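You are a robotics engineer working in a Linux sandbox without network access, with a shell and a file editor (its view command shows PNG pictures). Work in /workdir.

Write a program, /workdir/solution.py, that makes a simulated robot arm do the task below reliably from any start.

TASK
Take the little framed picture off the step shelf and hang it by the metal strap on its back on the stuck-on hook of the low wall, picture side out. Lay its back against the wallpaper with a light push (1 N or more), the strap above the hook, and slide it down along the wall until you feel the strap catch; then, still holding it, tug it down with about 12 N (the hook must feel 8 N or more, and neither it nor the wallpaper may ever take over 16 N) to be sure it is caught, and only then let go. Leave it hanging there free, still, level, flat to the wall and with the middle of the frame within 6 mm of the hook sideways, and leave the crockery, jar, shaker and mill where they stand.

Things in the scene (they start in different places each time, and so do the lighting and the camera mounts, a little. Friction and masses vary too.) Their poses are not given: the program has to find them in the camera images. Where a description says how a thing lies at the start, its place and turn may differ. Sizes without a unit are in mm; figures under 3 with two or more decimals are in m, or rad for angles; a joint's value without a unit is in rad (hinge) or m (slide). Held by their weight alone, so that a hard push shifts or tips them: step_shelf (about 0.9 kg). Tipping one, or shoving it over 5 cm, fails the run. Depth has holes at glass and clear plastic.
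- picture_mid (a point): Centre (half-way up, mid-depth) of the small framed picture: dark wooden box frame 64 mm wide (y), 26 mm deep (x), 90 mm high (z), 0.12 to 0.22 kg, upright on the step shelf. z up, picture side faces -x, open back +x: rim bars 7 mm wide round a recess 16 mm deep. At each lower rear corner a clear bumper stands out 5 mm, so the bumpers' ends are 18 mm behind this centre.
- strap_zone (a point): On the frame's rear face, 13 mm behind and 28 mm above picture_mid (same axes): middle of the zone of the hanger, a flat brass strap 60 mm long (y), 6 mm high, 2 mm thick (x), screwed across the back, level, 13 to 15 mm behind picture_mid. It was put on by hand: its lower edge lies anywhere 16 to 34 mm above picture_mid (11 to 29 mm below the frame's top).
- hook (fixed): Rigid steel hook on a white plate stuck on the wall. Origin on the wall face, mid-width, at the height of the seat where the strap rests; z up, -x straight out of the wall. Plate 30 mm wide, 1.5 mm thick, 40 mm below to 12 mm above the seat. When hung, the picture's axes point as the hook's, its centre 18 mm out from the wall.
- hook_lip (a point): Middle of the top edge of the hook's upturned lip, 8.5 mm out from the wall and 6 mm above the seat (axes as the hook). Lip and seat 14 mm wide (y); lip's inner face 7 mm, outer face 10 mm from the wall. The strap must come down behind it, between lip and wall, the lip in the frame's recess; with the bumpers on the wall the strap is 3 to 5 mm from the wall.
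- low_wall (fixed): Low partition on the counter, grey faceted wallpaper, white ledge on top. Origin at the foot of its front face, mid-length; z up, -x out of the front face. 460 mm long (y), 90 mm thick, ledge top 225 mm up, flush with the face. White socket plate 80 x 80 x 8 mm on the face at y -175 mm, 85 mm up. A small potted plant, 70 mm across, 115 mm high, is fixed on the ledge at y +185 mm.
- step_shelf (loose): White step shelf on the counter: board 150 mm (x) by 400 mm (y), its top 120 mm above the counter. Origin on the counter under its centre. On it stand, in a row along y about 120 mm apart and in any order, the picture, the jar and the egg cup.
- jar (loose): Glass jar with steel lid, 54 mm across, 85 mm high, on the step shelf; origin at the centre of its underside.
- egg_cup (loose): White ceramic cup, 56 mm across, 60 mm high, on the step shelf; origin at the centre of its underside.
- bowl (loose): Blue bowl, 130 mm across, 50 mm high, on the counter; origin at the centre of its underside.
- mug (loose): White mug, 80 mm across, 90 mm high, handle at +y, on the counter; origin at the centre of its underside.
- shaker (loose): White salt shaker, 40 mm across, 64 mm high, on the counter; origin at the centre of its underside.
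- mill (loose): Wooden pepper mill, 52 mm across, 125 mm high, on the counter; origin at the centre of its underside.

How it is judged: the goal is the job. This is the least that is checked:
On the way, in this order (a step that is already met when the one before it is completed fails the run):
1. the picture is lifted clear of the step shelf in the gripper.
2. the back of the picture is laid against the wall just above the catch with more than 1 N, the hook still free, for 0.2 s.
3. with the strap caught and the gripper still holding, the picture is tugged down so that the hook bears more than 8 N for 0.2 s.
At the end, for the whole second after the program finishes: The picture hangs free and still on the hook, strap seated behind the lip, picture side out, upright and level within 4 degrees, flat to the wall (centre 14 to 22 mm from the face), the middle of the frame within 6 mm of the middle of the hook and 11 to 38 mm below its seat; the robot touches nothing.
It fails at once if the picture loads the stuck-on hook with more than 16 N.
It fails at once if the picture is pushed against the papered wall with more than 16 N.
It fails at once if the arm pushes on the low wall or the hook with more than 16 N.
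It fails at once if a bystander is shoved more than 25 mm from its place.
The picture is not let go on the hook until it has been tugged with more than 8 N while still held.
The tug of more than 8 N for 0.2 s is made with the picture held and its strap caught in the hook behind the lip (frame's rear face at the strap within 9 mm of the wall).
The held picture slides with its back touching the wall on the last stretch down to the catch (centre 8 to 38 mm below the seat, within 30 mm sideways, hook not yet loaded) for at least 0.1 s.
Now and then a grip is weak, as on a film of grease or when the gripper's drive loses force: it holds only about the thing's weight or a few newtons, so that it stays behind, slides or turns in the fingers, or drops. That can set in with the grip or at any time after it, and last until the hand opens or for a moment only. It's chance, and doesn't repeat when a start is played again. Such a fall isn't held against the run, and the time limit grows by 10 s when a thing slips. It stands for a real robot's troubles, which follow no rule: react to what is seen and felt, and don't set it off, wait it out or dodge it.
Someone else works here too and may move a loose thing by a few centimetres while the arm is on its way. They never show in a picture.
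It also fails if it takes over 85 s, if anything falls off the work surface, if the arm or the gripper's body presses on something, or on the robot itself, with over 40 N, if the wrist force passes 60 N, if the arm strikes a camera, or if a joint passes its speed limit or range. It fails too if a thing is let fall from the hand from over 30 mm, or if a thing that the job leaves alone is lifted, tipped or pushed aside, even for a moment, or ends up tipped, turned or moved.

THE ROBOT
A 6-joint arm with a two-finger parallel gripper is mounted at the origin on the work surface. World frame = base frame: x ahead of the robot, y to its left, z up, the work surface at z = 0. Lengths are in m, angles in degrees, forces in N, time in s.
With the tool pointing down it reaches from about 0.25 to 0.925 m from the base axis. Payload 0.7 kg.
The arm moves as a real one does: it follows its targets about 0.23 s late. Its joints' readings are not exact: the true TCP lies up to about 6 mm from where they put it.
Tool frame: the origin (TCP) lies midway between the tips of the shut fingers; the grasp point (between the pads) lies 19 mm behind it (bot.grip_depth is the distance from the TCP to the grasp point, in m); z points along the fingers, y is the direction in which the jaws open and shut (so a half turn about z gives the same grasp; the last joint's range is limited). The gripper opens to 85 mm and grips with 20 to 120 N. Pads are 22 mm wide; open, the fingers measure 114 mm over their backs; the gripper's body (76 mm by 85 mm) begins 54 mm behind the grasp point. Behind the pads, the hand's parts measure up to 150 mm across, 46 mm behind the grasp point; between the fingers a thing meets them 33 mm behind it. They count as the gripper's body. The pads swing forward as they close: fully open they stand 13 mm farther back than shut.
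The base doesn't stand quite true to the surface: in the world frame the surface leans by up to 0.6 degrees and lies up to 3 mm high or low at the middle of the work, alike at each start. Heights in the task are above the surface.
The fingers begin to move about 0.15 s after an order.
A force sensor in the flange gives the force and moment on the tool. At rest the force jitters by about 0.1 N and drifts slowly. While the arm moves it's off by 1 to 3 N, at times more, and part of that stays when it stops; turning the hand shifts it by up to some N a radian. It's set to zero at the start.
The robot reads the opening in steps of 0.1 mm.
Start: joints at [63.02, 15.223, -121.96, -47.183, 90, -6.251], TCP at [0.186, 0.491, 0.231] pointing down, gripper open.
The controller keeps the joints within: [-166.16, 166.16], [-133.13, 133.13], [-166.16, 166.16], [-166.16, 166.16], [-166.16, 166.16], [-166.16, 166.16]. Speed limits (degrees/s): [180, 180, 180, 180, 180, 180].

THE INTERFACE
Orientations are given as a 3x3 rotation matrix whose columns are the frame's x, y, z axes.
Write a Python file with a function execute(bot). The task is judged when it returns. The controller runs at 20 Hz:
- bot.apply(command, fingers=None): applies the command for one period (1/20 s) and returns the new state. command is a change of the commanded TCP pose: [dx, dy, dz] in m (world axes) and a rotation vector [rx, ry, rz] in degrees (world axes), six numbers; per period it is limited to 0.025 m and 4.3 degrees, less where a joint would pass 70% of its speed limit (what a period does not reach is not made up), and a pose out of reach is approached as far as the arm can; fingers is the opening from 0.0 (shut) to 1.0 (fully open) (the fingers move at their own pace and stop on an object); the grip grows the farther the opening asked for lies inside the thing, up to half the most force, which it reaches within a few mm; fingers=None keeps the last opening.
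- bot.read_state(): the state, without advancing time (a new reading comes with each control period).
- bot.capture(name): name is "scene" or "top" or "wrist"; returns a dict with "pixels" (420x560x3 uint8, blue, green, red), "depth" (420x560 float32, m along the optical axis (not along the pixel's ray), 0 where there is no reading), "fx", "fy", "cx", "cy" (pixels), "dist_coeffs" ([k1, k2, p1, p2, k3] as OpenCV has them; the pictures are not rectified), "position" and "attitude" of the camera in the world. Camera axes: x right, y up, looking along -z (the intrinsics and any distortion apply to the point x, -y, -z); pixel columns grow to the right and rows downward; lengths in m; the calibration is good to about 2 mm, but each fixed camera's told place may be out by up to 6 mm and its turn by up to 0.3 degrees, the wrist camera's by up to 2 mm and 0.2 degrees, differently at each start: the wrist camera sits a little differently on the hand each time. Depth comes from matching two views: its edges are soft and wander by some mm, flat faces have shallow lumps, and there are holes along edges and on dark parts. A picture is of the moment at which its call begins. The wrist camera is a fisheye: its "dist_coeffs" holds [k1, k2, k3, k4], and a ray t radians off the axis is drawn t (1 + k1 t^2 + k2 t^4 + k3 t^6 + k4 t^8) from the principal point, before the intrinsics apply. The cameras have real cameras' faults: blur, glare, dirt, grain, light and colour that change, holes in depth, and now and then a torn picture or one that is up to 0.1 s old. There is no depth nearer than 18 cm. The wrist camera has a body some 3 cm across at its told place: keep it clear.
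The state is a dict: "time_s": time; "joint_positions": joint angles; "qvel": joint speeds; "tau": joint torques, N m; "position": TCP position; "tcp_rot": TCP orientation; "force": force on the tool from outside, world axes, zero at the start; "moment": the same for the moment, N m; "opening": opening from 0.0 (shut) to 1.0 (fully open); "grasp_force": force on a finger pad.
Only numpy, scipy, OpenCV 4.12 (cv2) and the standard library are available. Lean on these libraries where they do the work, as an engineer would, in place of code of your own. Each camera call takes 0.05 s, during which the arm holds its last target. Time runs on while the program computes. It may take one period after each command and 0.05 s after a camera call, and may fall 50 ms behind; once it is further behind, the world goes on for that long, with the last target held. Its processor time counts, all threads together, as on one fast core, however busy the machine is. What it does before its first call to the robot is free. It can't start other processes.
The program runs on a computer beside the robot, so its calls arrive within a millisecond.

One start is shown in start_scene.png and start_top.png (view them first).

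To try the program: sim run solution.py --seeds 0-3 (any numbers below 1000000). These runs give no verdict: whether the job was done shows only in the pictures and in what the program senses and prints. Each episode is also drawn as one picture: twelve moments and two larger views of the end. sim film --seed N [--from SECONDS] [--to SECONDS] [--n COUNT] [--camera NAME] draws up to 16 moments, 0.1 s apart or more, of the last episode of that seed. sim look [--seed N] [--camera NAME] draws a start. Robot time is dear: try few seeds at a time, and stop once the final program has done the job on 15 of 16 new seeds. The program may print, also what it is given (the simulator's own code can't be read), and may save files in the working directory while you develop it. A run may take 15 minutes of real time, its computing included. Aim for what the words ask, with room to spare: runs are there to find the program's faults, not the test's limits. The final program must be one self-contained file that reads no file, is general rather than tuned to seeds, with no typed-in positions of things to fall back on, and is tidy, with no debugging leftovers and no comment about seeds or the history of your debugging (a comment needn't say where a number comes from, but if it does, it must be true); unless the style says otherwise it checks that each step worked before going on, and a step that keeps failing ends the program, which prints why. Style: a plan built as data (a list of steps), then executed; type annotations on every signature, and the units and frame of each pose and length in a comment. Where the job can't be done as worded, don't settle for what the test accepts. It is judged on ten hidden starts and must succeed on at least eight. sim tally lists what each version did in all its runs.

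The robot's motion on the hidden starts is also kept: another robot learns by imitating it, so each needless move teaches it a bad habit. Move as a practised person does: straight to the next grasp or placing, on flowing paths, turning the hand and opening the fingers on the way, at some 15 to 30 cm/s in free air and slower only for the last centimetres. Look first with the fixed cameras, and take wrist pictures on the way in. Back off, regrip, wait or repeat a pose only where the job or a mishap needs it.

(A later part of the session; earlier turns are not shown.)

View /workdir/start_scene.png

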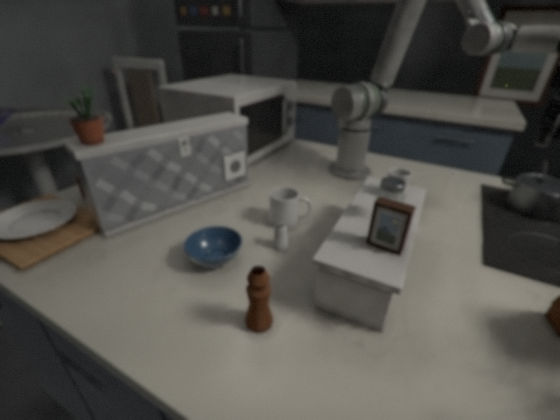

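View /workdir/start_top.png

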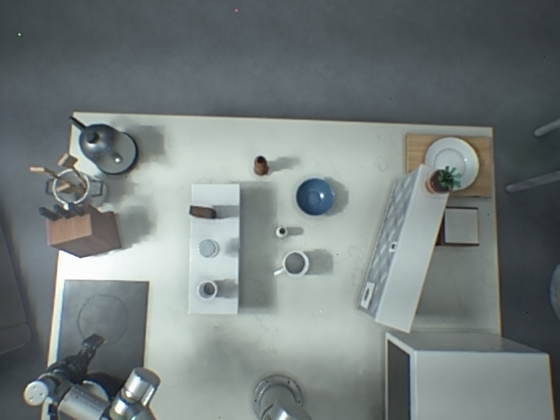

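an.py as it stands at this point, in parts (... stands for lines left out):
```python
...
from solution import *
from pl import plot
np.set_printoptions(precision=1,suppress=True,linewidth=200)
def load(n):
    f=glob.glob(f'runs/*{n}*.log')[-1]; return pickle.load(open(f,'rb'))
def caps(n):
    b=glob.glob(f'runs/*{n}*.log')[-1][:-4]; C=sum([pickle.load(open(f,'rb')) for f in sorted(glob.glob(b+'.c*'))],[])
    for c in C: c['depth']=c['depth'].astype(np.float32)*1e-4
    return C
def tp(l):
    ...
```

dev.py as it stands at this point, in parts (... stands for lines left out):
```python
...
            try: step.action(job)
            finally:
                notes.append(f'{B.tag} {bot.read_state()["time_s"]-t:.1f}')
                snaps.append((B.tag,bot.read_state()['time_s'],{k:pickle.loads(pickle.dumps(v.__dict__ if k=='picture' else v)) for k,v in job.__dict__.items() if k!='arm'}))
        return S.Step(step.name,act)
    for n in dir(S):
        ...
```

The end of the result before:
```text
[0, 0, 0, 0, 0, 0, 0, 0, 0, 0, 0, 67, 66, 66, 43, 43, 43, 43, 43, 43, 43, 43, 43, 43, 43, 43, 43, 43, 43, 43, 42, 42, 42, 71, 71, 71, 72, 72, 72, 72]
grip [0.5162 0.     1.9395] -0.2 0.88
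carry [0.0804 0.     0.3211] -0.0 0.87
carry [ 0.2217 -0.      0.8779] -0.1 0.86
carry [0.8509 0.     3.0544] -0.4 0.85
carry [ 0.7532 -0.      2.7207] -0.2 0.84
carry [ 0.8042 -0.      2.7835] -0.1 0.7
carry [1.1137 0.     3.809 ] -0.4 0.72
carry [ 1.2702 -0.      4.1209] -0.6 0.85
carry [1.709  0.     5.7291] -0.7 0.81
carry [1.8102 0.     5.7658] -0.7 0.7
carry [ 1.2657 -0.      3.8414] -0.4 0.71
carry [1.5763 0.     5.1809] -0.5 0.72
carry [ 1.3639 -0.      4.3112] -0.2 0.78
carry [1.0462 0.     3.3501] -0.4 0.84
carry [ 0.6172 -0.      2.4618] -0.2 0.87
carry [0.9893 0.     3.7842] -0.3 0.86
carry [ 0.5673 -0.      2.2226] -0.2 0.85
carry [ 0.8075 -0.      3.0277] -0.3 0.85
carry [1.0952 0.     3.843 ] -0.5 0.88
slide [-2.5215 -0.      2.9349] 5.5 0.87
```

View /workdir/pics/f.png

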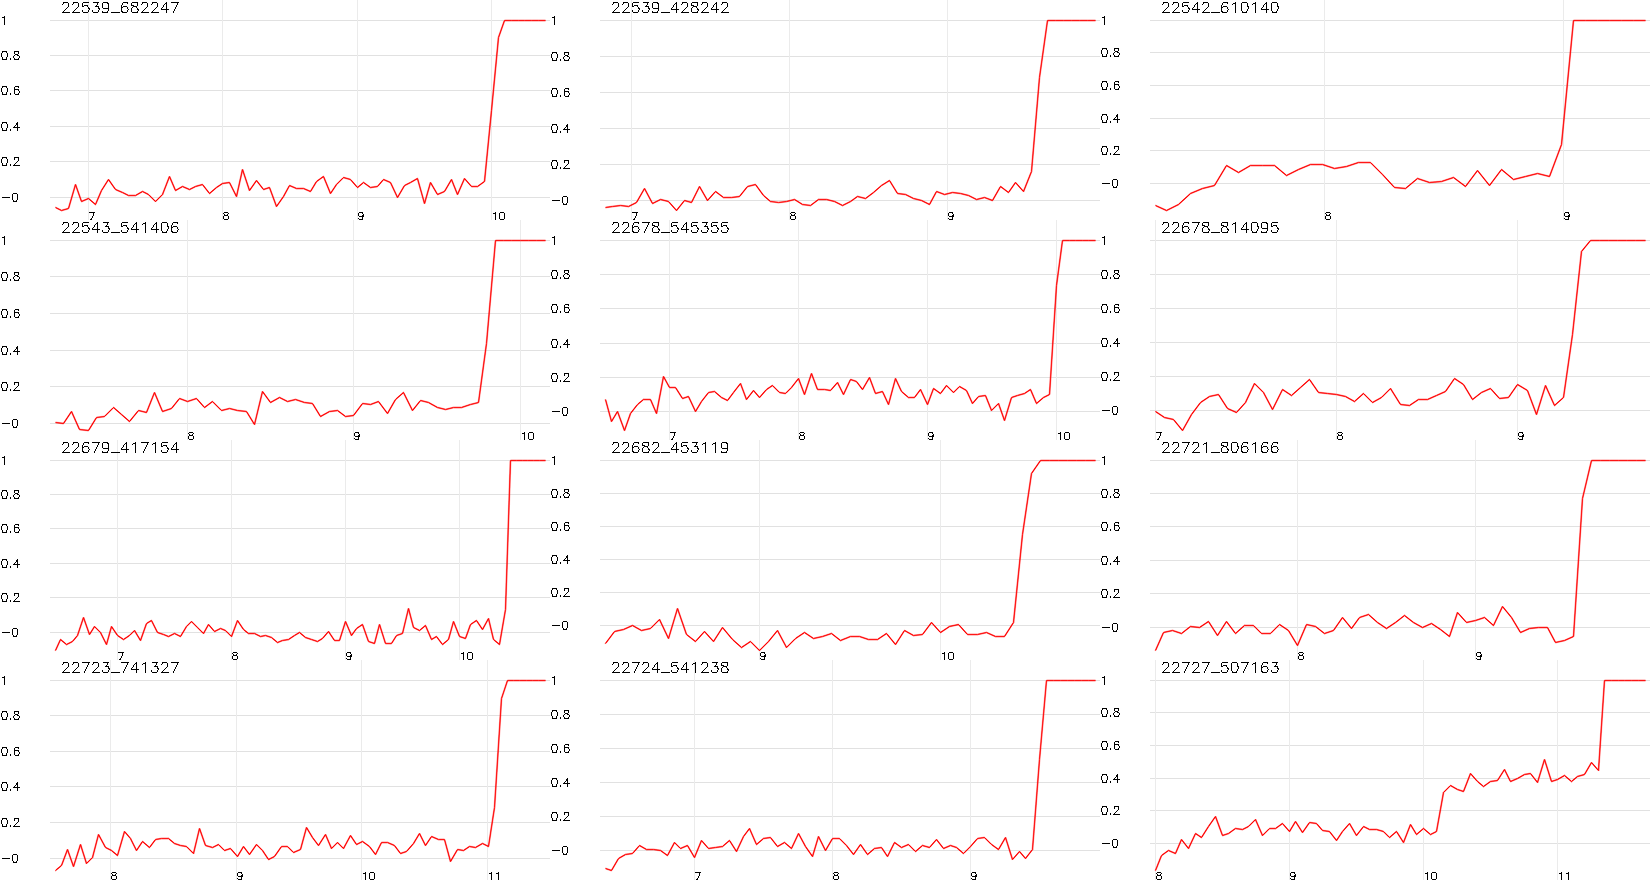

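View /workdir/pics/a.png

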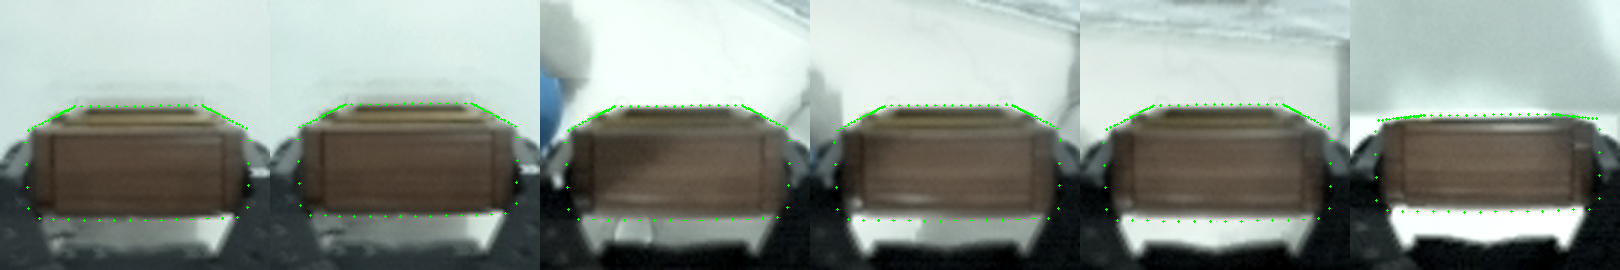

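```bash
cd /workdir; python3 - <<'E'
s=open('p1.py').read()
a=s.index('    level[:3, 3] = counter.at_height(pose'); b=s.index('def sight_picture')
s=s[:a]+'''    eye, height = view.pose[:3, 3], support + rest.height - PICTURE_HALF[vertical]
    ray = pose[:3, 3] - eye       # the edges fix this direction well, and the support fixes the distance
    level[:3, 3] = eye + ray * (height - counter.height(eye)) / (ray @ counter.normal)
    return Sighting(level, rest, support, quality)


'''+s[b:]
s=s.replace('''    From the front the painted sky is bluer than the ground; from behind the strap spans the recess."""''','''    From the front the painted sky is bluer than the ground; from behind the strap spans the recess,
    and the clear bumpers leave holes in the depth."""''')
s=s.replace('''    return float(facing * (upper - lower) / (upper + lower + 10))''','''    spots = [grid([0.016], [-0.030, -0.027, 0.027, 0.030], sign * np.array([0.038, 0.041, 0.044]))[:, :, 0]
             for sign in (1, -1)]
    holes = [np.mean(np.isnan(sample(view.depth, view.project(transform(pose, each))))) for each in spots]
    return float(facing * ((upper - lower) / (upper + lower + 10) + holes[1] - holes[0]))''')
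open('p1.py','w').write(s)

s=open('p3.py').read()
s=s[:s.index('# ----------------------------------------------------------------------------------- the job')]
s=s.replace("LAST_JOINT_LIMIT =","SHOULDER = np.array([0.0, 0.0, 0.24])        # m, world, roughly\nLAST_JOINT_LIMIT =")
s=s.replace("OPEN, GRIP = 1.0, 0.62                       # openings; GRIP lies 11 mm inside the frame's width\n","STROKE = 0.085                               # m, the fingers' full opening\n")
s=s.replace("self.fingers = OPEN","self.fingers = STROKE    # m, the opening asked for").replace("self.bot.apply(change, self.fingers)","self.bot.apply(change, self.fingers / STROKE)")
s=s.replace('''    @property
    def wrench''','''    @property
    def opening(self) -> float:
        """Gap between the pads (m)."""
        return self.state["opening"] * STROKE

    @property
    def wrench''')
open('p3.py','w').write(s)
E
cat > p4.py <<'E'
# ------------------------------------------------------------------------------------ the job

LEAN = np.radians(15)                         # of the hand to the picture side, to clear the wall
GRASP_POINT = np.array([-0.002, 0.0, 0.023])  # m, picture frame
SQUEEZE = 0.011               # m, how far inside the frame the fingers are sent
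CARRY_HEIGHT = 0.245          # m, of the picture's foot above the counter: clear of jar and ledge
LAY_GAP = 0.007               # m, between bumpers and wall where feeling for the wall begins
LAY_HEIGHT = 0.005            # m, picture's centre above the seat there: any strap clears the lip
TOP_OUT = np.radians(0.3)     # lean of the picture's top from the wall; the push takes it up
PUSH, TUG = 2.5, 12.5         # N; TUG includes the little that the wallpaper's friction takes
PUSH_LEVER = 0.21             # m, from the force sensor down to the bumpers
CREEP, SLIDE = 0.003, 0.006   # m/s; the arm's lag turns each mm/s at a contact into 1 to 2 N
STIFFNESS = 5000.0            # N/m, of the arm against the hook


@dataclass
class Hold:
    """How the picture sits in the hand."""
    pose: Array          # tool frame
    look: Array          # tool frame, as the edge fit has it, errors and all
    width: float         # m, between the pads
    force: float         # N, on a pad when the grip was new
    camera: Array        # wrist camera's pose, tool frame
    moved: int = 0       # wrist pictures in a row that showed it displaced
    slack: int = 0       # periods in a row with the pad force down


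@dataclass
class Job:
    """What is known about the scene.  Poses are in the world frame."""
    arm: Arm
    shelf: Array = field(init=False)         # pose of the shelf's board
    wall: Array = field(init=False)          # pose of the wall as the scene camera has it
    wallpaper: Array = field(init=False)     # its pattern as the scene camera has it
    hook_on_wall: Array = field(init=False)  # m, wall frame
    hook: Array = field(init=False)          # best estimate of the hook's pose
    clutter: Array = field(init=False)       # m, rows of x, y (world) and height of the other things
    picture: Sighting = field(init=False)    # where the picture last rested
    front_votes: float = 0.0                 # for that pose having front and back the right way round
    home: Array = field(init=False)          # pose in which it stood on the shelf
    hold: Optional[Hold] = None
    tare: Array = field(init=False)          # N and N m, world axes: wrench with the picture held free


def hanging_grasp(job: Job, camera_side: int) -> Array:
    """Tool pose (picture frame) across the width, from above, leaning to the picture side.

    `camera_side` is 1 for the wrist camera over the picture's back and -1 for over its front."""
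    pose = turned(make_pose(GRASP_POINT, -Y * LEAN), X if camera_side > 0 else Y)
    return pose @ make_pose(Z * job.arm.bot.grip_depth)


def lay_start(job: Job) -> Array:
    """The picture's pose (world) just off the wall and above the hook."""
    bumpers = np.array([BUMPER_X, 0, -PICTURE_HALF[2]])
    return (job.hook @ make_pose(np.array([-LAY_GAP, 0, LAY_HEIGHT - PICTURE_HALF[2]]), -Y * TOP_OUT)
            @ make_pose(-bumpers))


def held_centre(job: Job) -> Array:
    """Centre of the held picture (m, hook frame)."""
    return (np.linalg.inv(job.hook) @ job.arm.pose @ job.hold.pose)[:3, 3]


def at_hook(job: Job, pose: Array) -> bool:
    """Whether a picture in this pose (world) may have the hook in its recess."""
    centre = (np.linalg.inv(job.hook) @ pose)[:3, 3]
    return bool(centre[0] > -0.032 and abs(centre[1]) < 0.03 and abs(centre[2]) < 0.06)


def way_up(job: Job, picture: Array) -> list[Array]:
    """Corners (m, world) of the TCP's way to carrying height, with the picture (pose, world) in hand."""
    start, out = job.arm.target[:3, 3], -job.hook[:3, 0]
    centre = (np.linalg.inv(job.hook) @ picture)[:3, 3]
    rise = CARRY_HEIGHT + PICTURE_HALF[2] - job.hook_on_wall[2] - centre[2]
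    away = out * max(centre[0] + 0.10, 0)
    if at_hook(job, picture):
        free = start + Z * max(LAY_HEIGHT + 0.004 - centre[2], 0.004)
        return [free - Z * 0.003, free, free + out * 0.02, start + away + Z * rise]
    return [start + 0.5 * away + Z * 0.55 * max(rise, 0), start + away + Z * max(rise, 0)]


def vote_on_front(job: Job, view: View, seen: Optional[Sighting]) -> None:
    """Add what a sighting says about front and back, and turn the estimate round if outvoted."""
    if seen is not None:
        job.front_votes += front_evidence(view, nearest_twin(seen.pose, job.picture.pose))
    if job.front_votes < 0:
        job.picture.pose, job.front_votes = turned(job.picture.pose, Z), -job.front_votes


def survey(job: Job) -> None:
    """Find shelf, wall, hook and picture with the fixed cameras."""
    top, scene = job.arm.look("top"), job.arm.look("scene")
    top_counter, scene_counter = find_counter(top), find_counter(scene)
    boards = find_patches(top, top_counter, SHELF_TOP, SHELF_SIZE, 0.014)
    ledges = find_patches(top, top_counter, LEDGE_TOP, LEDGE_SIZE, 0.012)
    if not boards or not ledges or max(boards[0].misfit, ledges[0].misfit) > 0.08:
        raise Mishap("the shelf or the wall is not in the top view")
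    job.shelf, ledge = boards[0].pose, ledges[0].pose
    if ledge[:3, 0] @ (job.shelf[:3, 3] - ledge[:3, 3]) > 0:
        ledge = turned(ledge, Z)
    wall = fit_wall(scene, scene_counter, ledge @ make_pose(np.array([-LEDGE_SIZE[1] / 2, 0, -LEDGE_TOP])))
    if wall is None:
        raise Mishap("the wall's face is not in the scene view")
    job.hook_on_wall, contrast = find_hook(face_image(scene, wall, -PLATE_THICKNESS)[0])
    if contrast < 0.05:
        raise Mishap("no hook plate shows on the wall")
    job.wall, job.hook = wall, wall @ make_pose(job.hook_on_wall)
    job.wallpaper = wallpaper_pattern(*face_image(scene, wall))

    sightings = [(view, sight_picture(view, counter, STANDING, SHELF_TOP, job.shelf[:3, 3], 0.22))
                 for view, counter in ((top, top_counter), (scene, scene_counter))]
    found = [seen for _, seen in sightings if seen is not None]
    if not found:
        raise Mishap("the picture is not seen on the shelf")
    job.picture, job.front_votes = found[0], 0.0
    for view, seen in sightings:
        vote_on_front(job, view, seen)
    job.home = job.picture.pose

    points = top.points()
    heights = top_counter.height(points)
    on_board = (np.abs(heights - SHELF_TOP) < 0.012) | (np.linalg.norm(points[:, :2] - job.home[:2, 3], axis=1) < 0.05)
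    heights[on_board] = np.minimum(heights[on_board], SHELF_TOP)
    job.clutter = np.column_stack([points[:, :2], heights])[heights > 0.012]


def close_in(job: Job, grasp: Callable[[], Array]) -> None:
    """Bring the open hand to a grasp (tool pose, world), following the picture with the wrist camera."""
    arm, known, fixes = job.arm, job.picture, []
    start, hanging = arm.target, at_hook(job, known.pose)

    def route(aim: Array) -> list[Array]:
        near, above = (aim[:3, 3] - distance * aim[:3, 2] for distance in (0.03, 0.135))
        if pose_gap(start, first_aim)[0] < 0.11 and pose_gap(start, first_aim)[1] < 0.4:
            return [aim[:3, 3] - 0.06 * aim[:3, 2], near]
        rise = start[:3, 3] + 0.15 * (above - start[:3, 3])
        rise[2] = max(above[2], start[2, 3], CARRY_HEIGHT + 0.04)
        over = [np.append(above[:2], rise[2])] if above[2] < CARRY_HEIGHT else []
        return [rise, *over, above, near]

    def watch() -> None:
        view = arm.look("wrist")
        counter = find_counter(view)
        seen = sight_picture(view, counter, known.rest, known.support, known.pose[:3, 3], 0.075)
        if seen is None and pose_gap(view.pose, known.pose)[0] < 0.26:      # too near for depth
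            seen = refine_resting(view, counter, known.pose, known.rest, known.support)
            seen = seen if seen.quality > 0.6 else None
        if seen is None:
            return
        pose = nearest_twin(seen.pose, known.pose)
        if pose_gap(view.pose, pose)[0] < 0.36 or pose_gap(pose, known.pose)[0] > 0.02:
            if pose_gap(pose, known.pose)[0] > 0.008:
                fixes.clear()
            fixes.append(pose)
            known.pose = median_pose([nearest_twin(fix, pose) for fix in fixes[-3:]])
        vote_on_front(job, view, seen)

    arm.fingers, first_aim = STROKE, grasp()
    for tick, left in enumerate(arm.glide(route, grasp)):
        if hanging:
            continue
        if tick % (6 if left > 0.2 else 3) == 2 and left > 0.02:
            watch()
        if left < 0.03 and not fixes:
            raise Mishap("the wrist camera does not find the picture")
    arm.wait(0.2)
    if not hanging:
        view = arm.look("wrist")
        seen = refine_resting(view, find_counter(view), known.pose, known.rest, known.support)
        if seen.quality < 0.3:
            raise Mishap("the picture is not between the fingers")
        if seen.quality > 0.6:
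            known.pose = seen.pose


def reach(job: Job) -> None:
    """Put the open fingers round the standing picture, the hand the way round that turns it least."""
    def turning(side: int) -> float:
        grasp = hanging_grasp(job, side)
        now, pick, hang = (outer_joints(pose)[1] for pose in
                           (job.arm.target, job.picture.pose @ grasp, lay_start(job) @ grasp))
        return abs(pick - now) + abs(hang - pick) + 100 * (max(abs(pick), abs(hang)) > LAST_JOINT_LIMIT)

    def grasp_now() -> Array:
        return job.picture.pose @ hanging_grasp(job, int(np.sign(towards_camera @ job.picture.pose[:3, 0])))

    towards_camera = min((1, -1), key=turning) * job.picture.pose[:3, 0]
    close_in(job, grasp_now)


def look_at_held(hold: Hold, view: View, guess: Array, freedoms: list[Array]) -> tuple[Array, float]:
    """The held picture's pose (tool frame) refined from `guess`, and how well it fits."""
    tool = view.pose @ np.linalg.inv(hold.camera)
    pose, quality = fit_edges(view, tool @ guess, freedoms)
    return np.linalg.inv(tool) @ pose, quality


def close_fingers(job: Job) -> View:
    """Close on the picture between the fingers, note the hold, and return a wrist view of it."""
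    arm = job.arm
    width = 2 * PICTURE_HALF[np.argmax(np.abs(arm.target[:3, 1] @ job.picture.pose[:3, :3]))]
    arm.fingers = width - SQUEEZE
    arm.wait(0.15)
    pose = np.linalg.inv(arm.pose) @ job.picture.pose     # the fingers have not touched it yet
    arm.wait(0.25 if width > 0.05 else 0.6)
    if abs(arm.opening - width) > 0.004:
        raise Mishap("the fingers did not close on the frame")
    view = arm.look("wrist")
    job.hold = Hold(pose, pose, arm.opening, arm.state["grasp_force"], np.linalg.inv(arm.pose) @ view.pose)
    return view


def grip(job: Job) -> None:
    """Close on the frame's sides, which centres and squares it."""
    view = close_fingers(job)
    hold = job.hold
    hold.look, quality = look_at_held(hold, view, hold.pose, [SHIFT_X, SHIFT_Y, SHIFT_Z, PITCH, YAW])
    if quality > 0.5:
        moved = np.linalg.inv(hold.pose) @ hold.look
        hold.pose = hold.pose @ make_pose(Y * moved[1, 3], Z * rotvec_between(np.eye(4), moved)[2])
    if job.picture.support == SHELF_TOP:
        job.home = job.picture.pose


def still_held(job: Job) -> bool:
    return job.hold is not None and job.arm.opening > job.hold.width - 0.005


def check_held(job: Job) -> None:
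    if not still_held(job):
        raise Mishap("the picture has slipped out of the fingers")


def check_firm(job: Job, view: Optional[View] = None) -> None:
    """Raise if the grip has gone slack or, given a wrist view, if the picture has moved in it."""
    check_held(job)
    hold = job.hold
    if view is None:
        hold.slack = hold.slack + 1 if job.arm.state["grasp_force"] < 0.75 * hold.force else 0
    else:
        pose, quality = look_at_held(hold, view, hold.look, [SHIFT_X, SHIFT_Z, PITCH])
        shift, turn = pose_gap(pose, hold.look)
        hold.moved = hold.moved + 1 if shift > 0.009 or turn > np.radians(3.5) or quality < 0.3 else 0
    if hold.slack >= 6:
        raise Mishap("the grip has gone slack")
    if hold.moved >= 2:
        raise Mishap("the picture has moved in the fingers")


def sight_hook(job: Job, view: View) -> Optional[Array]:
    """The hook's pose (world) from a wrist view, by way of the wallpaper, as the picture may hide it."""
    wall = fit_wall(view, find_counter(view), job.wall)
    if wall is None:
        return None
    image, clear = face_image(view, wall)
    offset, agreement = match_wallpaper(wallpaper_pattern(image, clear), job.wallpaper)
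    if clear.mean() < 0.15 or agreement < 0.5:
        return None
    return wall @ make_pose(job.hook_on_wall + Y * offset)


def carry(job: Job) -> None:
    """Lift the picture and bring it to just before the wall, the strap above the hook."""
    arm, fixes = job.arm, []
    hanging = at_hook(job, job.picture.pose)
    lift = way_up(job, job.picture.pose)

    def route(aim: Array) -> list[Array]:
        out = -job.hook[:3, 0]
        if hanging:
            return lift[:2]
        return [*lift, aim[:3, 3] + 0.15 * out + Z * 0.10, aim[:3, 3] + 0.03 * out + Z * 0.02]

    for tick, left in enumerate(arm.glide(route, lambda: lay_start(job) @ np.linalg.inv(job.hold.pose), 0.01)):
        check_firm(job)
        if hanging:
            continue
        if tick % (4 if left > 0.25 else 3) == 2 and left > 0.008:
            view = arm.look("wrist")
            check_firm(job, view)
            if left < 0.25 and (hook := sight_hook(job, view)) is not None:
                fixes.append(hook)
                job.hook = median_pose(fixes[-3:])
        if left < 0.03 and not fixes:
            raise Mishap("the wrist camera does not find the wall")


def loads(job: Job) -> tuple[float, float]:
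    """How hard (N) the held picture is pushed off the wall, and how hard it is held up.

    The push is read from the moment, which is much steadier than the force."""
    wrench = job.arm.wrench - job.tare
    return float(wrench[3:] @ job.hook[:3, 1] / PUSH_LEVER), float(wrench[:3] @ job.hook[:3, 2])


def creep(job: Job, inward: float, downward: float) -> None:
    """Move for one period at these speeds (m/s) towards the wall and down it.

    The joints stick for some mm when reversed, so a contact is never undone, only not overdone:
    a negative speed takes back what the lagging arm has not carried out yet."""
    job.arm.shift(job.hook[:3, :3] @ np.array([inward, 0, -downward]) * PERIOD)
    check_held(job)


def lay(job: Job) -> None:
    """Feel for the wall, and press the picture's back lightly against it."""
    arm, wrenches, pushes = job.arm, [], [0.0]
    sink = 0.7 * CREEP      # m/s; keeps the joints running the way the slide will need them
    for tick in range(10):
        creep(job, 2 * CREEP if tick < 5 else CREEP, sink)
        wrenches.append(arm.wrench)
        if (arm.wrench - wrenches[0])[3:] @ job.hook[:3, 1] > 2.0 * PUSH_LEVER:
            raise Mishap("the picture touches something before the wall")
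    job.tare = np.mean(wrenches[-5:], axis=0)
    while pushes[-1] < 0.7:
        creep(job, CREEP, sink)
        check_firm(job)
        pushes.append(loads(job)[0])
        if len(pushes) > 16 and np.median(pushes[-7:]) - np.median(pushes[:9]) > 0.19:
            raise Mishap("the picture turns in the fingers")
        if held_centre(job)[0] > -BUMPER_X + 0.006:
            raise Mishap("the wall is not felt where it was seen")
    touch = held_centre(job)[0]
    creep(job, -CREEP * 0.18 / PERIOD, sink)
    steady, began = 0, arm.time
    while steady < 5:
        push = loads(job)[0]
        steady = steady + 1 if push > 1.5 else 0
        creep(job, CREEP / 4 * (push < 1.6 and arm.time > began + 0.25), sink / 2)
        if held_centre(job)[0] > touch + 0.001 or arm.time > began + 3:
            raise Mishap("the picture gives way in the fingers")


def slide(job: Job) -> None:
    """Slide down the wall under a light push until the strap catches."""
    deepest = held_centre(job)[0] + 0.0005    # keeps the strap off the plate's top edge
    while True:
        push, lift = loads(job)
        centre = held_centre(job)
        if lift > 1.8 + 0.4 * min(push, 6.0):
            break
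        if centre[2] < -STRAP_RANGE[1] - 0.018:
            raise Mishap("the strap did not catch")
        creep(job, 2e-4 * max(PUSH - push, 0) * (centre[0] < deepest), SLIDE)
    creep(job, 0.0, -SLIDE * 0.1 / PERIOD)
    if centre[2] > -STRAP_RANGE[0] + 0.005:
        raise Mishap("the picture caught too high for the strap to be in the hook")


def tug(job: Job) -> None:
    """Pull down until the hook has borne about 12 N for a moment.

    The pull comes from the shoulder alone, as the other joints would add side forces.  Should the
    pads slide, it goes on until the frame is seated in the hand."""
    arm = job.arm
    lever = np.append(job.hook[:2, 3], 0.0)     # m, world
    lowest = held_centre(job)[2] - 0.018
    under_way, borne = SLIDE * 0.1, 0           # m, commanded but not yet carried out; periods
    while borne < 7:
        lift = loads(job)[1]
        borne = borne + 1 if lift > TUG - 1.2 else 0
        step = float(np.clip(0.3 * ((TUG - lift) / STIFFNESS - under_way), 0, CREEP * PERIOD))
        under_way = 0.8 * under_way + step
        first = outer_joints(arm.target)[0]
        turn = np.array([-np.sin(first), np.cos(first), 0]) * step / np.linalg.norm(lever)
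        arm.command(make_pose(SHOULDER, turn) @ make_pose(-SHOULDER) @ arm.target)
        check_held(job)
        if held_centre(job)[2] < lowest:
            raise Mishap("the tug does not build up")


def let_go(job: Job) -> None:
    """Open the hand and draw it back along the fingers."""
    arm = job.arm
    arm.fingers, job.hold = STROKE, None
    arm.wait(0.3)
    arm.go(arm.target @ make_pose(-Z * 0.075), [])
    arm.wait(0.25)


def sight_hanging(job: Job, scene: View) -> Optional[Array]:
    """The picture's pose (hook frame) if the scene view shows it on the hook."""
    hook = job.wall @ make_pose(job.hook_on_wall)
    fits = [fit_edges(scene, hook @ make_pose(np.array([-BUMPER_X, y, -z])), [SHIFT_Y, SHIFT_Z, ROLL])
            for y, z in product((-0.007, 0.0, 0.007), STRAP_RANGE)]
    pose, quality = max(fits, key=lambda fit: fit[1])
    return np.linalg.inv(hook) @ pose if quality > 0.3 and front_evidence(scene, pose) > 0.3 else None


def inspect(job: Job) -> None:
    """Check that the picture hangs level and on the middle of the hook."""
    pose = sight_hanging(job, job.arm.look("scene"))
    if pose is None:
        pose = sight_hanging(job, job.arm.look("scene"))
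    if pose is None:
        raise Mishap("the picture is not seen on the hook")
    aside, roll = 1e3 * pose[1, 3], np.degrees(rotvec_between(np.eye(4), pose)[0])   # mm, degrees
    report = f"it hangs {aside:+.1f} mm from the hook's middle and {roll:+.1f} degrees from level"
    if abs(aside) > 5.5 or abs(roll) > 3.8:
        raise Mishap(report)
    print(report)


# ------------------------------------------------------------------------------ after a mishap

# Points (m, tool frame) on fingers, links, body, wrist and camera, at a grasp and on the way to it.
HAND = np.vstack([part.reshape(-1, 3) - Z * back for back in (0.0, 0.05) for part in (
    grid([-0.011, 0.011], [-0.057, -0.043, 0.043, 0.057], [-0.015, -0.035]),
    grid([-0.02, 0.02], np.linspace(-0.075, 0.075, 7), [-0.065, -0.09]),
    grid([-0.04, 0.0, 0.04], [-0.045, 0.0, 0.045], np.linspace(-0.075, -0.26, 8)),
    grid([0.065, 0.085], [-0.017, 0.017], [-0.125, -0.16]))])


def estimate_slip(job: Job) -> None:
    """Find anew how the picture sits between the pads, however far it has slid or turned."""
    hold, view = job.hold, job.arm.look("wrist")
    fits = [look_at_held(hold, view, hold.look @ make_pose(GRASP_POINT, Y * turn) @ make_pose(-GRASP_POINT + Z * slip),
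                         [SHIFT_X, SHIFT_Z, PITCH])
            for slip, turn in product((0.0, -0.012, -0.024, 0.009), (0.0, -0.15, 0.15, -0.35, 0.35))]
    pose, quality = max(fits, key=lambda fit: fit[1] - 0.2 * pose_gap(fit[0], hold.look)[1])
    if quality > 0.4:
        hold.pose = hold.look = pose


def fetch_over(job: Job, place: Array, clearance: float) -> None:
    """Carry the held picture to `clearance` (m) above a pose (world)."""
    arm = job.arm
    now = arm.target @ job.hold.pose
    goal = make_pose(Z * clearance) @ place @ np.linalg.inv(job.hold.pose)
    above = goal[:3, 3] + Z * (CARRY_HEIGHT + PICTURE_HALF[2] - place[2, 3] - clearance)
    corners = [*way_up(job, now), above, goal[:3, 3] + Z * 0.04]
    for _ in arm.glide(lambda aim: corners, lambda: goal):
        check_held(job)
    arm.wait(0.2)


def set_down(job: Job, place: Array) -> None:
    """Lower the held picture from above a pose (world) until its support is felt."""
    arm, speed = job.arm, 0.010     # m/s
    goal = place @ np.linalg.inv(job.hold.pose)
    if arm.target[2, 3] > goal[2, 3] + 0.014:
        arm.go(make_pose(Z * 0.012) @ goal, [], end_speed=speed)
        arm.wait(0.15)
    forces = [arm.wrench[2]]
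    while arm.pose[2, 3] > goal[2, 3] - 0.010 and still_held(job):
        arm.shift(-Z * speed * PERIOD)
        forces.append(arm.wrench[2])
        if len(forces) > 4 and min(forces[-2:]) > np.median(forces[:4]) + 1.5:
            arm.shift(Z * speed * 0.15)
            break


def put_back(job: Job) -> None:
    """Stand the picture on the shelf again if it is still held, so that it can be gripped afresh."""
    job.arm.wait(0.35)
    if still_held(job):
        estimate_slip(job)
        now = job.arm.pose @ job.hold.pose
        place = job.home
        if np.linalg.norm(now[:2, 3] - place[:2, 3]) > 0.015:
            fetch_over(job, place, 0.03)
            estimate_slip(job)
        set_down(job, place)


def look_around(job: Job, near: Array, radius: float) -> Optional[Sighting]:
    """The picture, resting in any way within `radius` (m) of `near` (m, world), by all cameras."""
    views = [job.arm.look(camera) for camera in ("wrist", "top", "scene")]
    if (pose := sight_hanging(job, views[2])) is not None:
        return Sighting(job.hook @ make_pose(pose[:3, 3]), STANDING, 0.0, 1.0)
    sightings = []
    for view in views:
        counter = find_counter(view)
        for rest, support in product((STANDING, FLAT, ON_SIDE), (SHELF_TOP, 0.0)):
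            seen = sight_picture(view, counter, rest, support, near, radius)
            if seen is not None:
                sightings.append((view, seen))
    if not sightings:
        return None
    best = max((seen for _, seen in sightings), key=lambda seen: seen.quality)
    same = [(view, seen.pose) for view, seen in sightings if pose_gap(seen.pose, best.pose)[0] < 0.025]
    best.pose = nearest_twin(same[0][1], best.pose)
    job.front_votes = sum(front_evidence(view, nearest_twin(pose, best.pose)) for view, pose in same)
    if job.front_votes < 0:
        best.pose, job.front_votes = turned(best.pose, Z), -job.front_votes
    upright = sum(top_evidence(view, nearest_twin(pose, best.pose)) for view, pose in same)
    if upright + 0.3 * best.pose[2, 2] < 0:       # in doubt, a standing picture stands on its foot
        best.pose = turned(best.pose, X)
    return best


def find_again(job: Job) -> None:
    """Open the hand, clear the view, and find where the picture has come to rest."""
    arm = job.arm
    if arm.fingers < STROKE:
        let_go(job)
    seen = look_around(job, arm.target[:3, 3], 0.45)
    if seen is None:     # the arm may be hiding it
        aside = arm.target[:3, 3] - job.hook[:3, 0] * 0.1
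        aside = np.append(aside[:2] * 0.35 / np.linalg.norm(aside[:2]), CARRY_HEIGHT + 0.1)
        arm.go(make_pose(aside - arm.target[:3, 3]) @ arm.target, [np.append(arm.target[:2, 3], aside[2])])
        arm.wait(0.3)
        seen = look_around(job, aside, 0.6)
    if seen is None:
        raise Mishap("the picture is nowhere to be seen")
    job.picture = seen


def is_workable(tool: Array, counter_z: float, clutter: cKDTree, heights: Array) -> bool:
    """Whether the arm can take a tool pose (world) with the hand clear of the counter and the clutter."""
    wrist = tool[:3, 3] - WRIST_LENGTH * tool[:3, 2]
    if -tool[2, 2] < np.cos(np.radians(62)) or not 0.24 < np.hypot(wrist[0], wrist[1]) < 0.8:
        return False
    if abs(outer_joints(tool)[1]) > LAST_JOINT_LIMIT:
        return False
    points = transform(tool, HAND)
    return all(point[2] - counter_z > heights[near].max(initial=0.0) + 0.002
               for point, near in zip(points, clutter.query_ball_point(points[:, :2], 0.014)))


def plan_righting(job: Job) -> tuple[Array, Array]:
    """A grasp (picture frame) on the fallen picture and a pose (world) in which to put it on the shelf.

    It is stood up at once if the hand has room for that, and otherwise laid where the hand will."""
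    fallen, clutter = job.picture.pose, cKDTree(job.clutter[:, :2])
    counter_z = job.home[2, 3] - SHELF_TOP - PICTURE_HALF[2]
    spot = job.shelf[:3, 3] + job.shelf[:3, 1] * (job.shelf[:3, 1] @ (job.home[:3, 3] - job.shelf[:3, 3]))
    up = np.round(fallen[2, :3])     # picture frame
    options = []
    for jaw, tilt in product((X, -X, Y, -Y), np.radians([0, 30, -30, 45, -45])):
        if jaw @ up:
            continue
        along = -Rotation.from_rotvec(jaw * tilt).apply(up)
        grasp = upright_pose(along * (job.arm.bot.grip_depth - max(np.abs(along) @ PICTURE_HALF - 0.024, 0.006)),
                             np.cross(jaw, along), along)
        if not is_workable(fallen @ grasp, counter_z, clutter, job.clutter[:, 2]):
            continue
        for new_up, yaw in product((up, np.cross(jaw, up), -np.cross(jaw, up)), np.arange(8) * np.pi / 4):
            centre = np.append(spot[:2], counter_z + SHELF_TOP + np.abs(new_up) @ PICTURE_HALF)
            level = upright_pose(centre, job.shelf[:3, 0], job.home[:3, 2]) @ make_pose(rotvec=Z * yaw)
            place = level @ np.linalg.inv(upright_pose(np.zeros(3), jaw, new_up))
            turning = np.abs(np.diff([outer_joints(pose)[1] for pose in
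                                      (job.arm.target, fallen @ grasp, place @ grasp)])).sum()
            options.append((-100 * new_up[2] + turning - 5 * abs(tilt), grasp, place))
    for _, grasp, place in sorted(options, key=lambda option: option[0]):
        if is_workable(place @ grasp, counter_z, clutter, job.clutter[:, 2]):
            return grasp, place
    raise Mishap("there is no room for the hand where the picture lies")


def stand_up(job: Job) -> None:
    """Stand a fallen picture on the shelf."""
    for _ in range(3):
        if job.picture.pose[2, 2] > 0.9:
            return
        grasp, place = plan_righting(job)
        fallen = job.picture.pose
        close_in(job, lambda: nearest_twin(job.picture.pose, fallen) @ grasp)
        job.picture.pose = nearest_twin(job.picture.pose, fallen)
        close_fingers(job)
        fetch_over(job, place, 0.012)
        set_down(job, place)
        find_again(job)
    if job.picture.pose[2, 2] <= 0.9:
        raise Mishap("the picture will not stand")


# ----------------------------------------------------------------------------------- the plan

@dataclass(frozen=True)
class Step:
    name: str
    action: Callable[[Job], None]


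SURVEY = [Step("survey the scene", survey)]
HANG = [
    Step("reach for the picture", reach),
    Step("grip it", grip),
    Step("carry it to the wall", carry),
    Step("lay it against the wall", lay),
    Step("slide it down to the catch", slide),
    Step("tug it", tug),
    Step("let go", let_go),
    Step("check how it hangs", inspect),
]
RECOVER = [
    Step("put the picture back", put_back),
    Step("find it again", find_again),
    Step("stand it up", stand_up),
]
MOST_FAILURES = 3   # of any one step


def execute(bot: Any) -> None:
    """Run the plan; after a mishap, recover and take it up again from the reach."""
    cv2.setNumThreads(1)
    job, failures = Job(Arm(bot)), Counter()
    plan = SURVEY + HANG
    while plan:
        step = plan.pop(0)
        try:
            step.action(job)
        except Mishap as mishap:
            print(f"could not {step.name} at {job.arm.time:.1f} s: {mishap}")
            failures[step.name] += 1
            if failures[step.name] == MOST_FAILURES:
                print(f"giving up: failed {MOST_FAILURES} times to {step.name}")
                return
            plan = (SURVEY if step in SURVEY else RECOVER) + HANG
E
sed -i 's/^from dataclasses/from collections import Counter\nfrom dataclasses/; s/^from scipy.spatial.transform/from scipy.spatial import cKDTree\nfrom scipy.spatial.transform/' p1.py
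cat p1.py p2.py p3.py p4.py > solution.py
sed -i "s/v.__dict__ if k=='picture' else v/v.__dict__ if k in('picture','hold') and v is not None else v/" dev.py
python3 - <<'E'
s=open('an.py').read()
s=s.replace("def load(n):\n    f=glob.glob(f'runs/*{n}*.log')[-1]; return pickle.load(open(f,'rb'))","""def load(n):
    f=sorted(glob.glob(f'runs/*{n}*.log'))[-1]; D=pickle.load(open(f,'rb'))
    for _,_,s in D['snaps']:
        if s.get('hold'): s['held']=s['hold']['pose']; s['held_look']=s['hold']['look']
    return D""").replace("b=glob.glob(f'runs/*{n}*.log')[-1]","b=sorted(glob.glob(f'runs/*{n}*.log'))[-1]").replace("'release'","'let_go'")
open('an.py','w').write(s)
E
sim run dev.py --seeds 12-15 | grep -v drawn;  python3 an.py s -4; python3 an.py f -4
```

View /workdir/pics/f.png

```text
seed 12: ran (18.62 s, 0.07 s of it while the program computed)
  peaks (forces smoothed over 0.04 s; joint_speed as a share of its limit): {'wrist_N': 14.85, 'joint_speed': 0.19}
  printed:
    it hangs +1.8 mm from the hook's middle and -0.2 degrees from level
    RUN 23007_621330 survey 0.2 | reach 3.2 | grip 0.5 | carry 3.3 | lay 2.9 | slide 4.8 | tug 0.9 | let_go 1.3 | inspect 0.1
seed 13: ran (20.4 s, 0.05 s of it while the program computed)
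  peaks (forces smoothed over 0.04 s; joint_speed as a share of its limit): {'wrist_N': 13.26, 'joint_speed': 0.22}
  printed:
    it hangs +1.5 mm from the hook's middle and +0.1 degrees from level
    RUN 23007_788213 survey 0.1 | reach 3.0 | grip 0.4 | carry 3.1 | lay 3.9 | slide 5.4 | tug 1.6 | let_go 1.3 | inspect 0.1
seed 14: ran (17.2 s)
  peaks (forces smoothed over 0.04 s; joint_speed as a share of its limit): {'wrist_N': 18.34, 'joint_speed': 0.45}
  printed:
    it hangs +5.3 mm from the hook's middle and +1.5 degrees from level
    RUN 23006_748241 survey 0.1 | reach 3.2 | grip 0.5 | carry 3.3 | lay 3.2 | slide 3.2 | tug 0.9 | let_go 1.3 | inspect 0.1
seed 15: ran (19.17 s, 0.12 s of it while the program computed)
  peaks (forces smoothed over 0.04 s; joint_speed as a share of its limit): {'wrist_N': 13.18, 'joint_speed': 0.31}
  printed:
    it hangs +3.6 mm from the hook's middle and +0.9 degrees from level
    RUN 23005_511284 survey 0.2 | reach 3.2 | grip 0.5 | carry 2.8 | lay 2.9 | slide 5.2 | tug 1.5 | let_go 1.4 | inspect 0.1
4 run
23005_511284 side 1 touch [0.3 0.  0.4] end [  0.6   1.1 -29.7] push 1.6..6.2 fric 1.1 tug max [ 7.1 -2.7 12.4] lat min -4.0 end [ 7.  -3.9 12.1] look [-0.6  0.  -0.5] [0.  0.7 0. ]
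23006_748241 side -1 touch [ 0.6 -0.3 -0.5] end [  1.3   3.5 -16.1] push 3.2..10.2 fric 1.7 tug max [13.9 -4.5 12.3] lat min -6.5 end [13.8 -6.4 12.2] look [ 1.8 -0.  -2.5] [0.  0.8 0. ]
23007_621330 side -1 touch [0.4 0.1 0.3] end [  0.6   0.5 -27.8] push 2.6..5.2 fric 1.6 tug max [ 8.6 -4.3 13. ] lat min -6.0 end [ 8.4 -5.8 12.9] look [ 2.1  0.  -3.3] [ 0.   0.8 -0. ]
23007_788213 side -1 touch [0.6 0.  0.2] end [  0.9   0.8 -32.1] push 4.0..5.4 fric 1.5 tug max [ 6.8 -3.1 12.2] lat min -5.3 end [ 6.7 -5.1 11.9] look [ 2.   0.  -3.1] [ 0.   0.9 -0. ]
```

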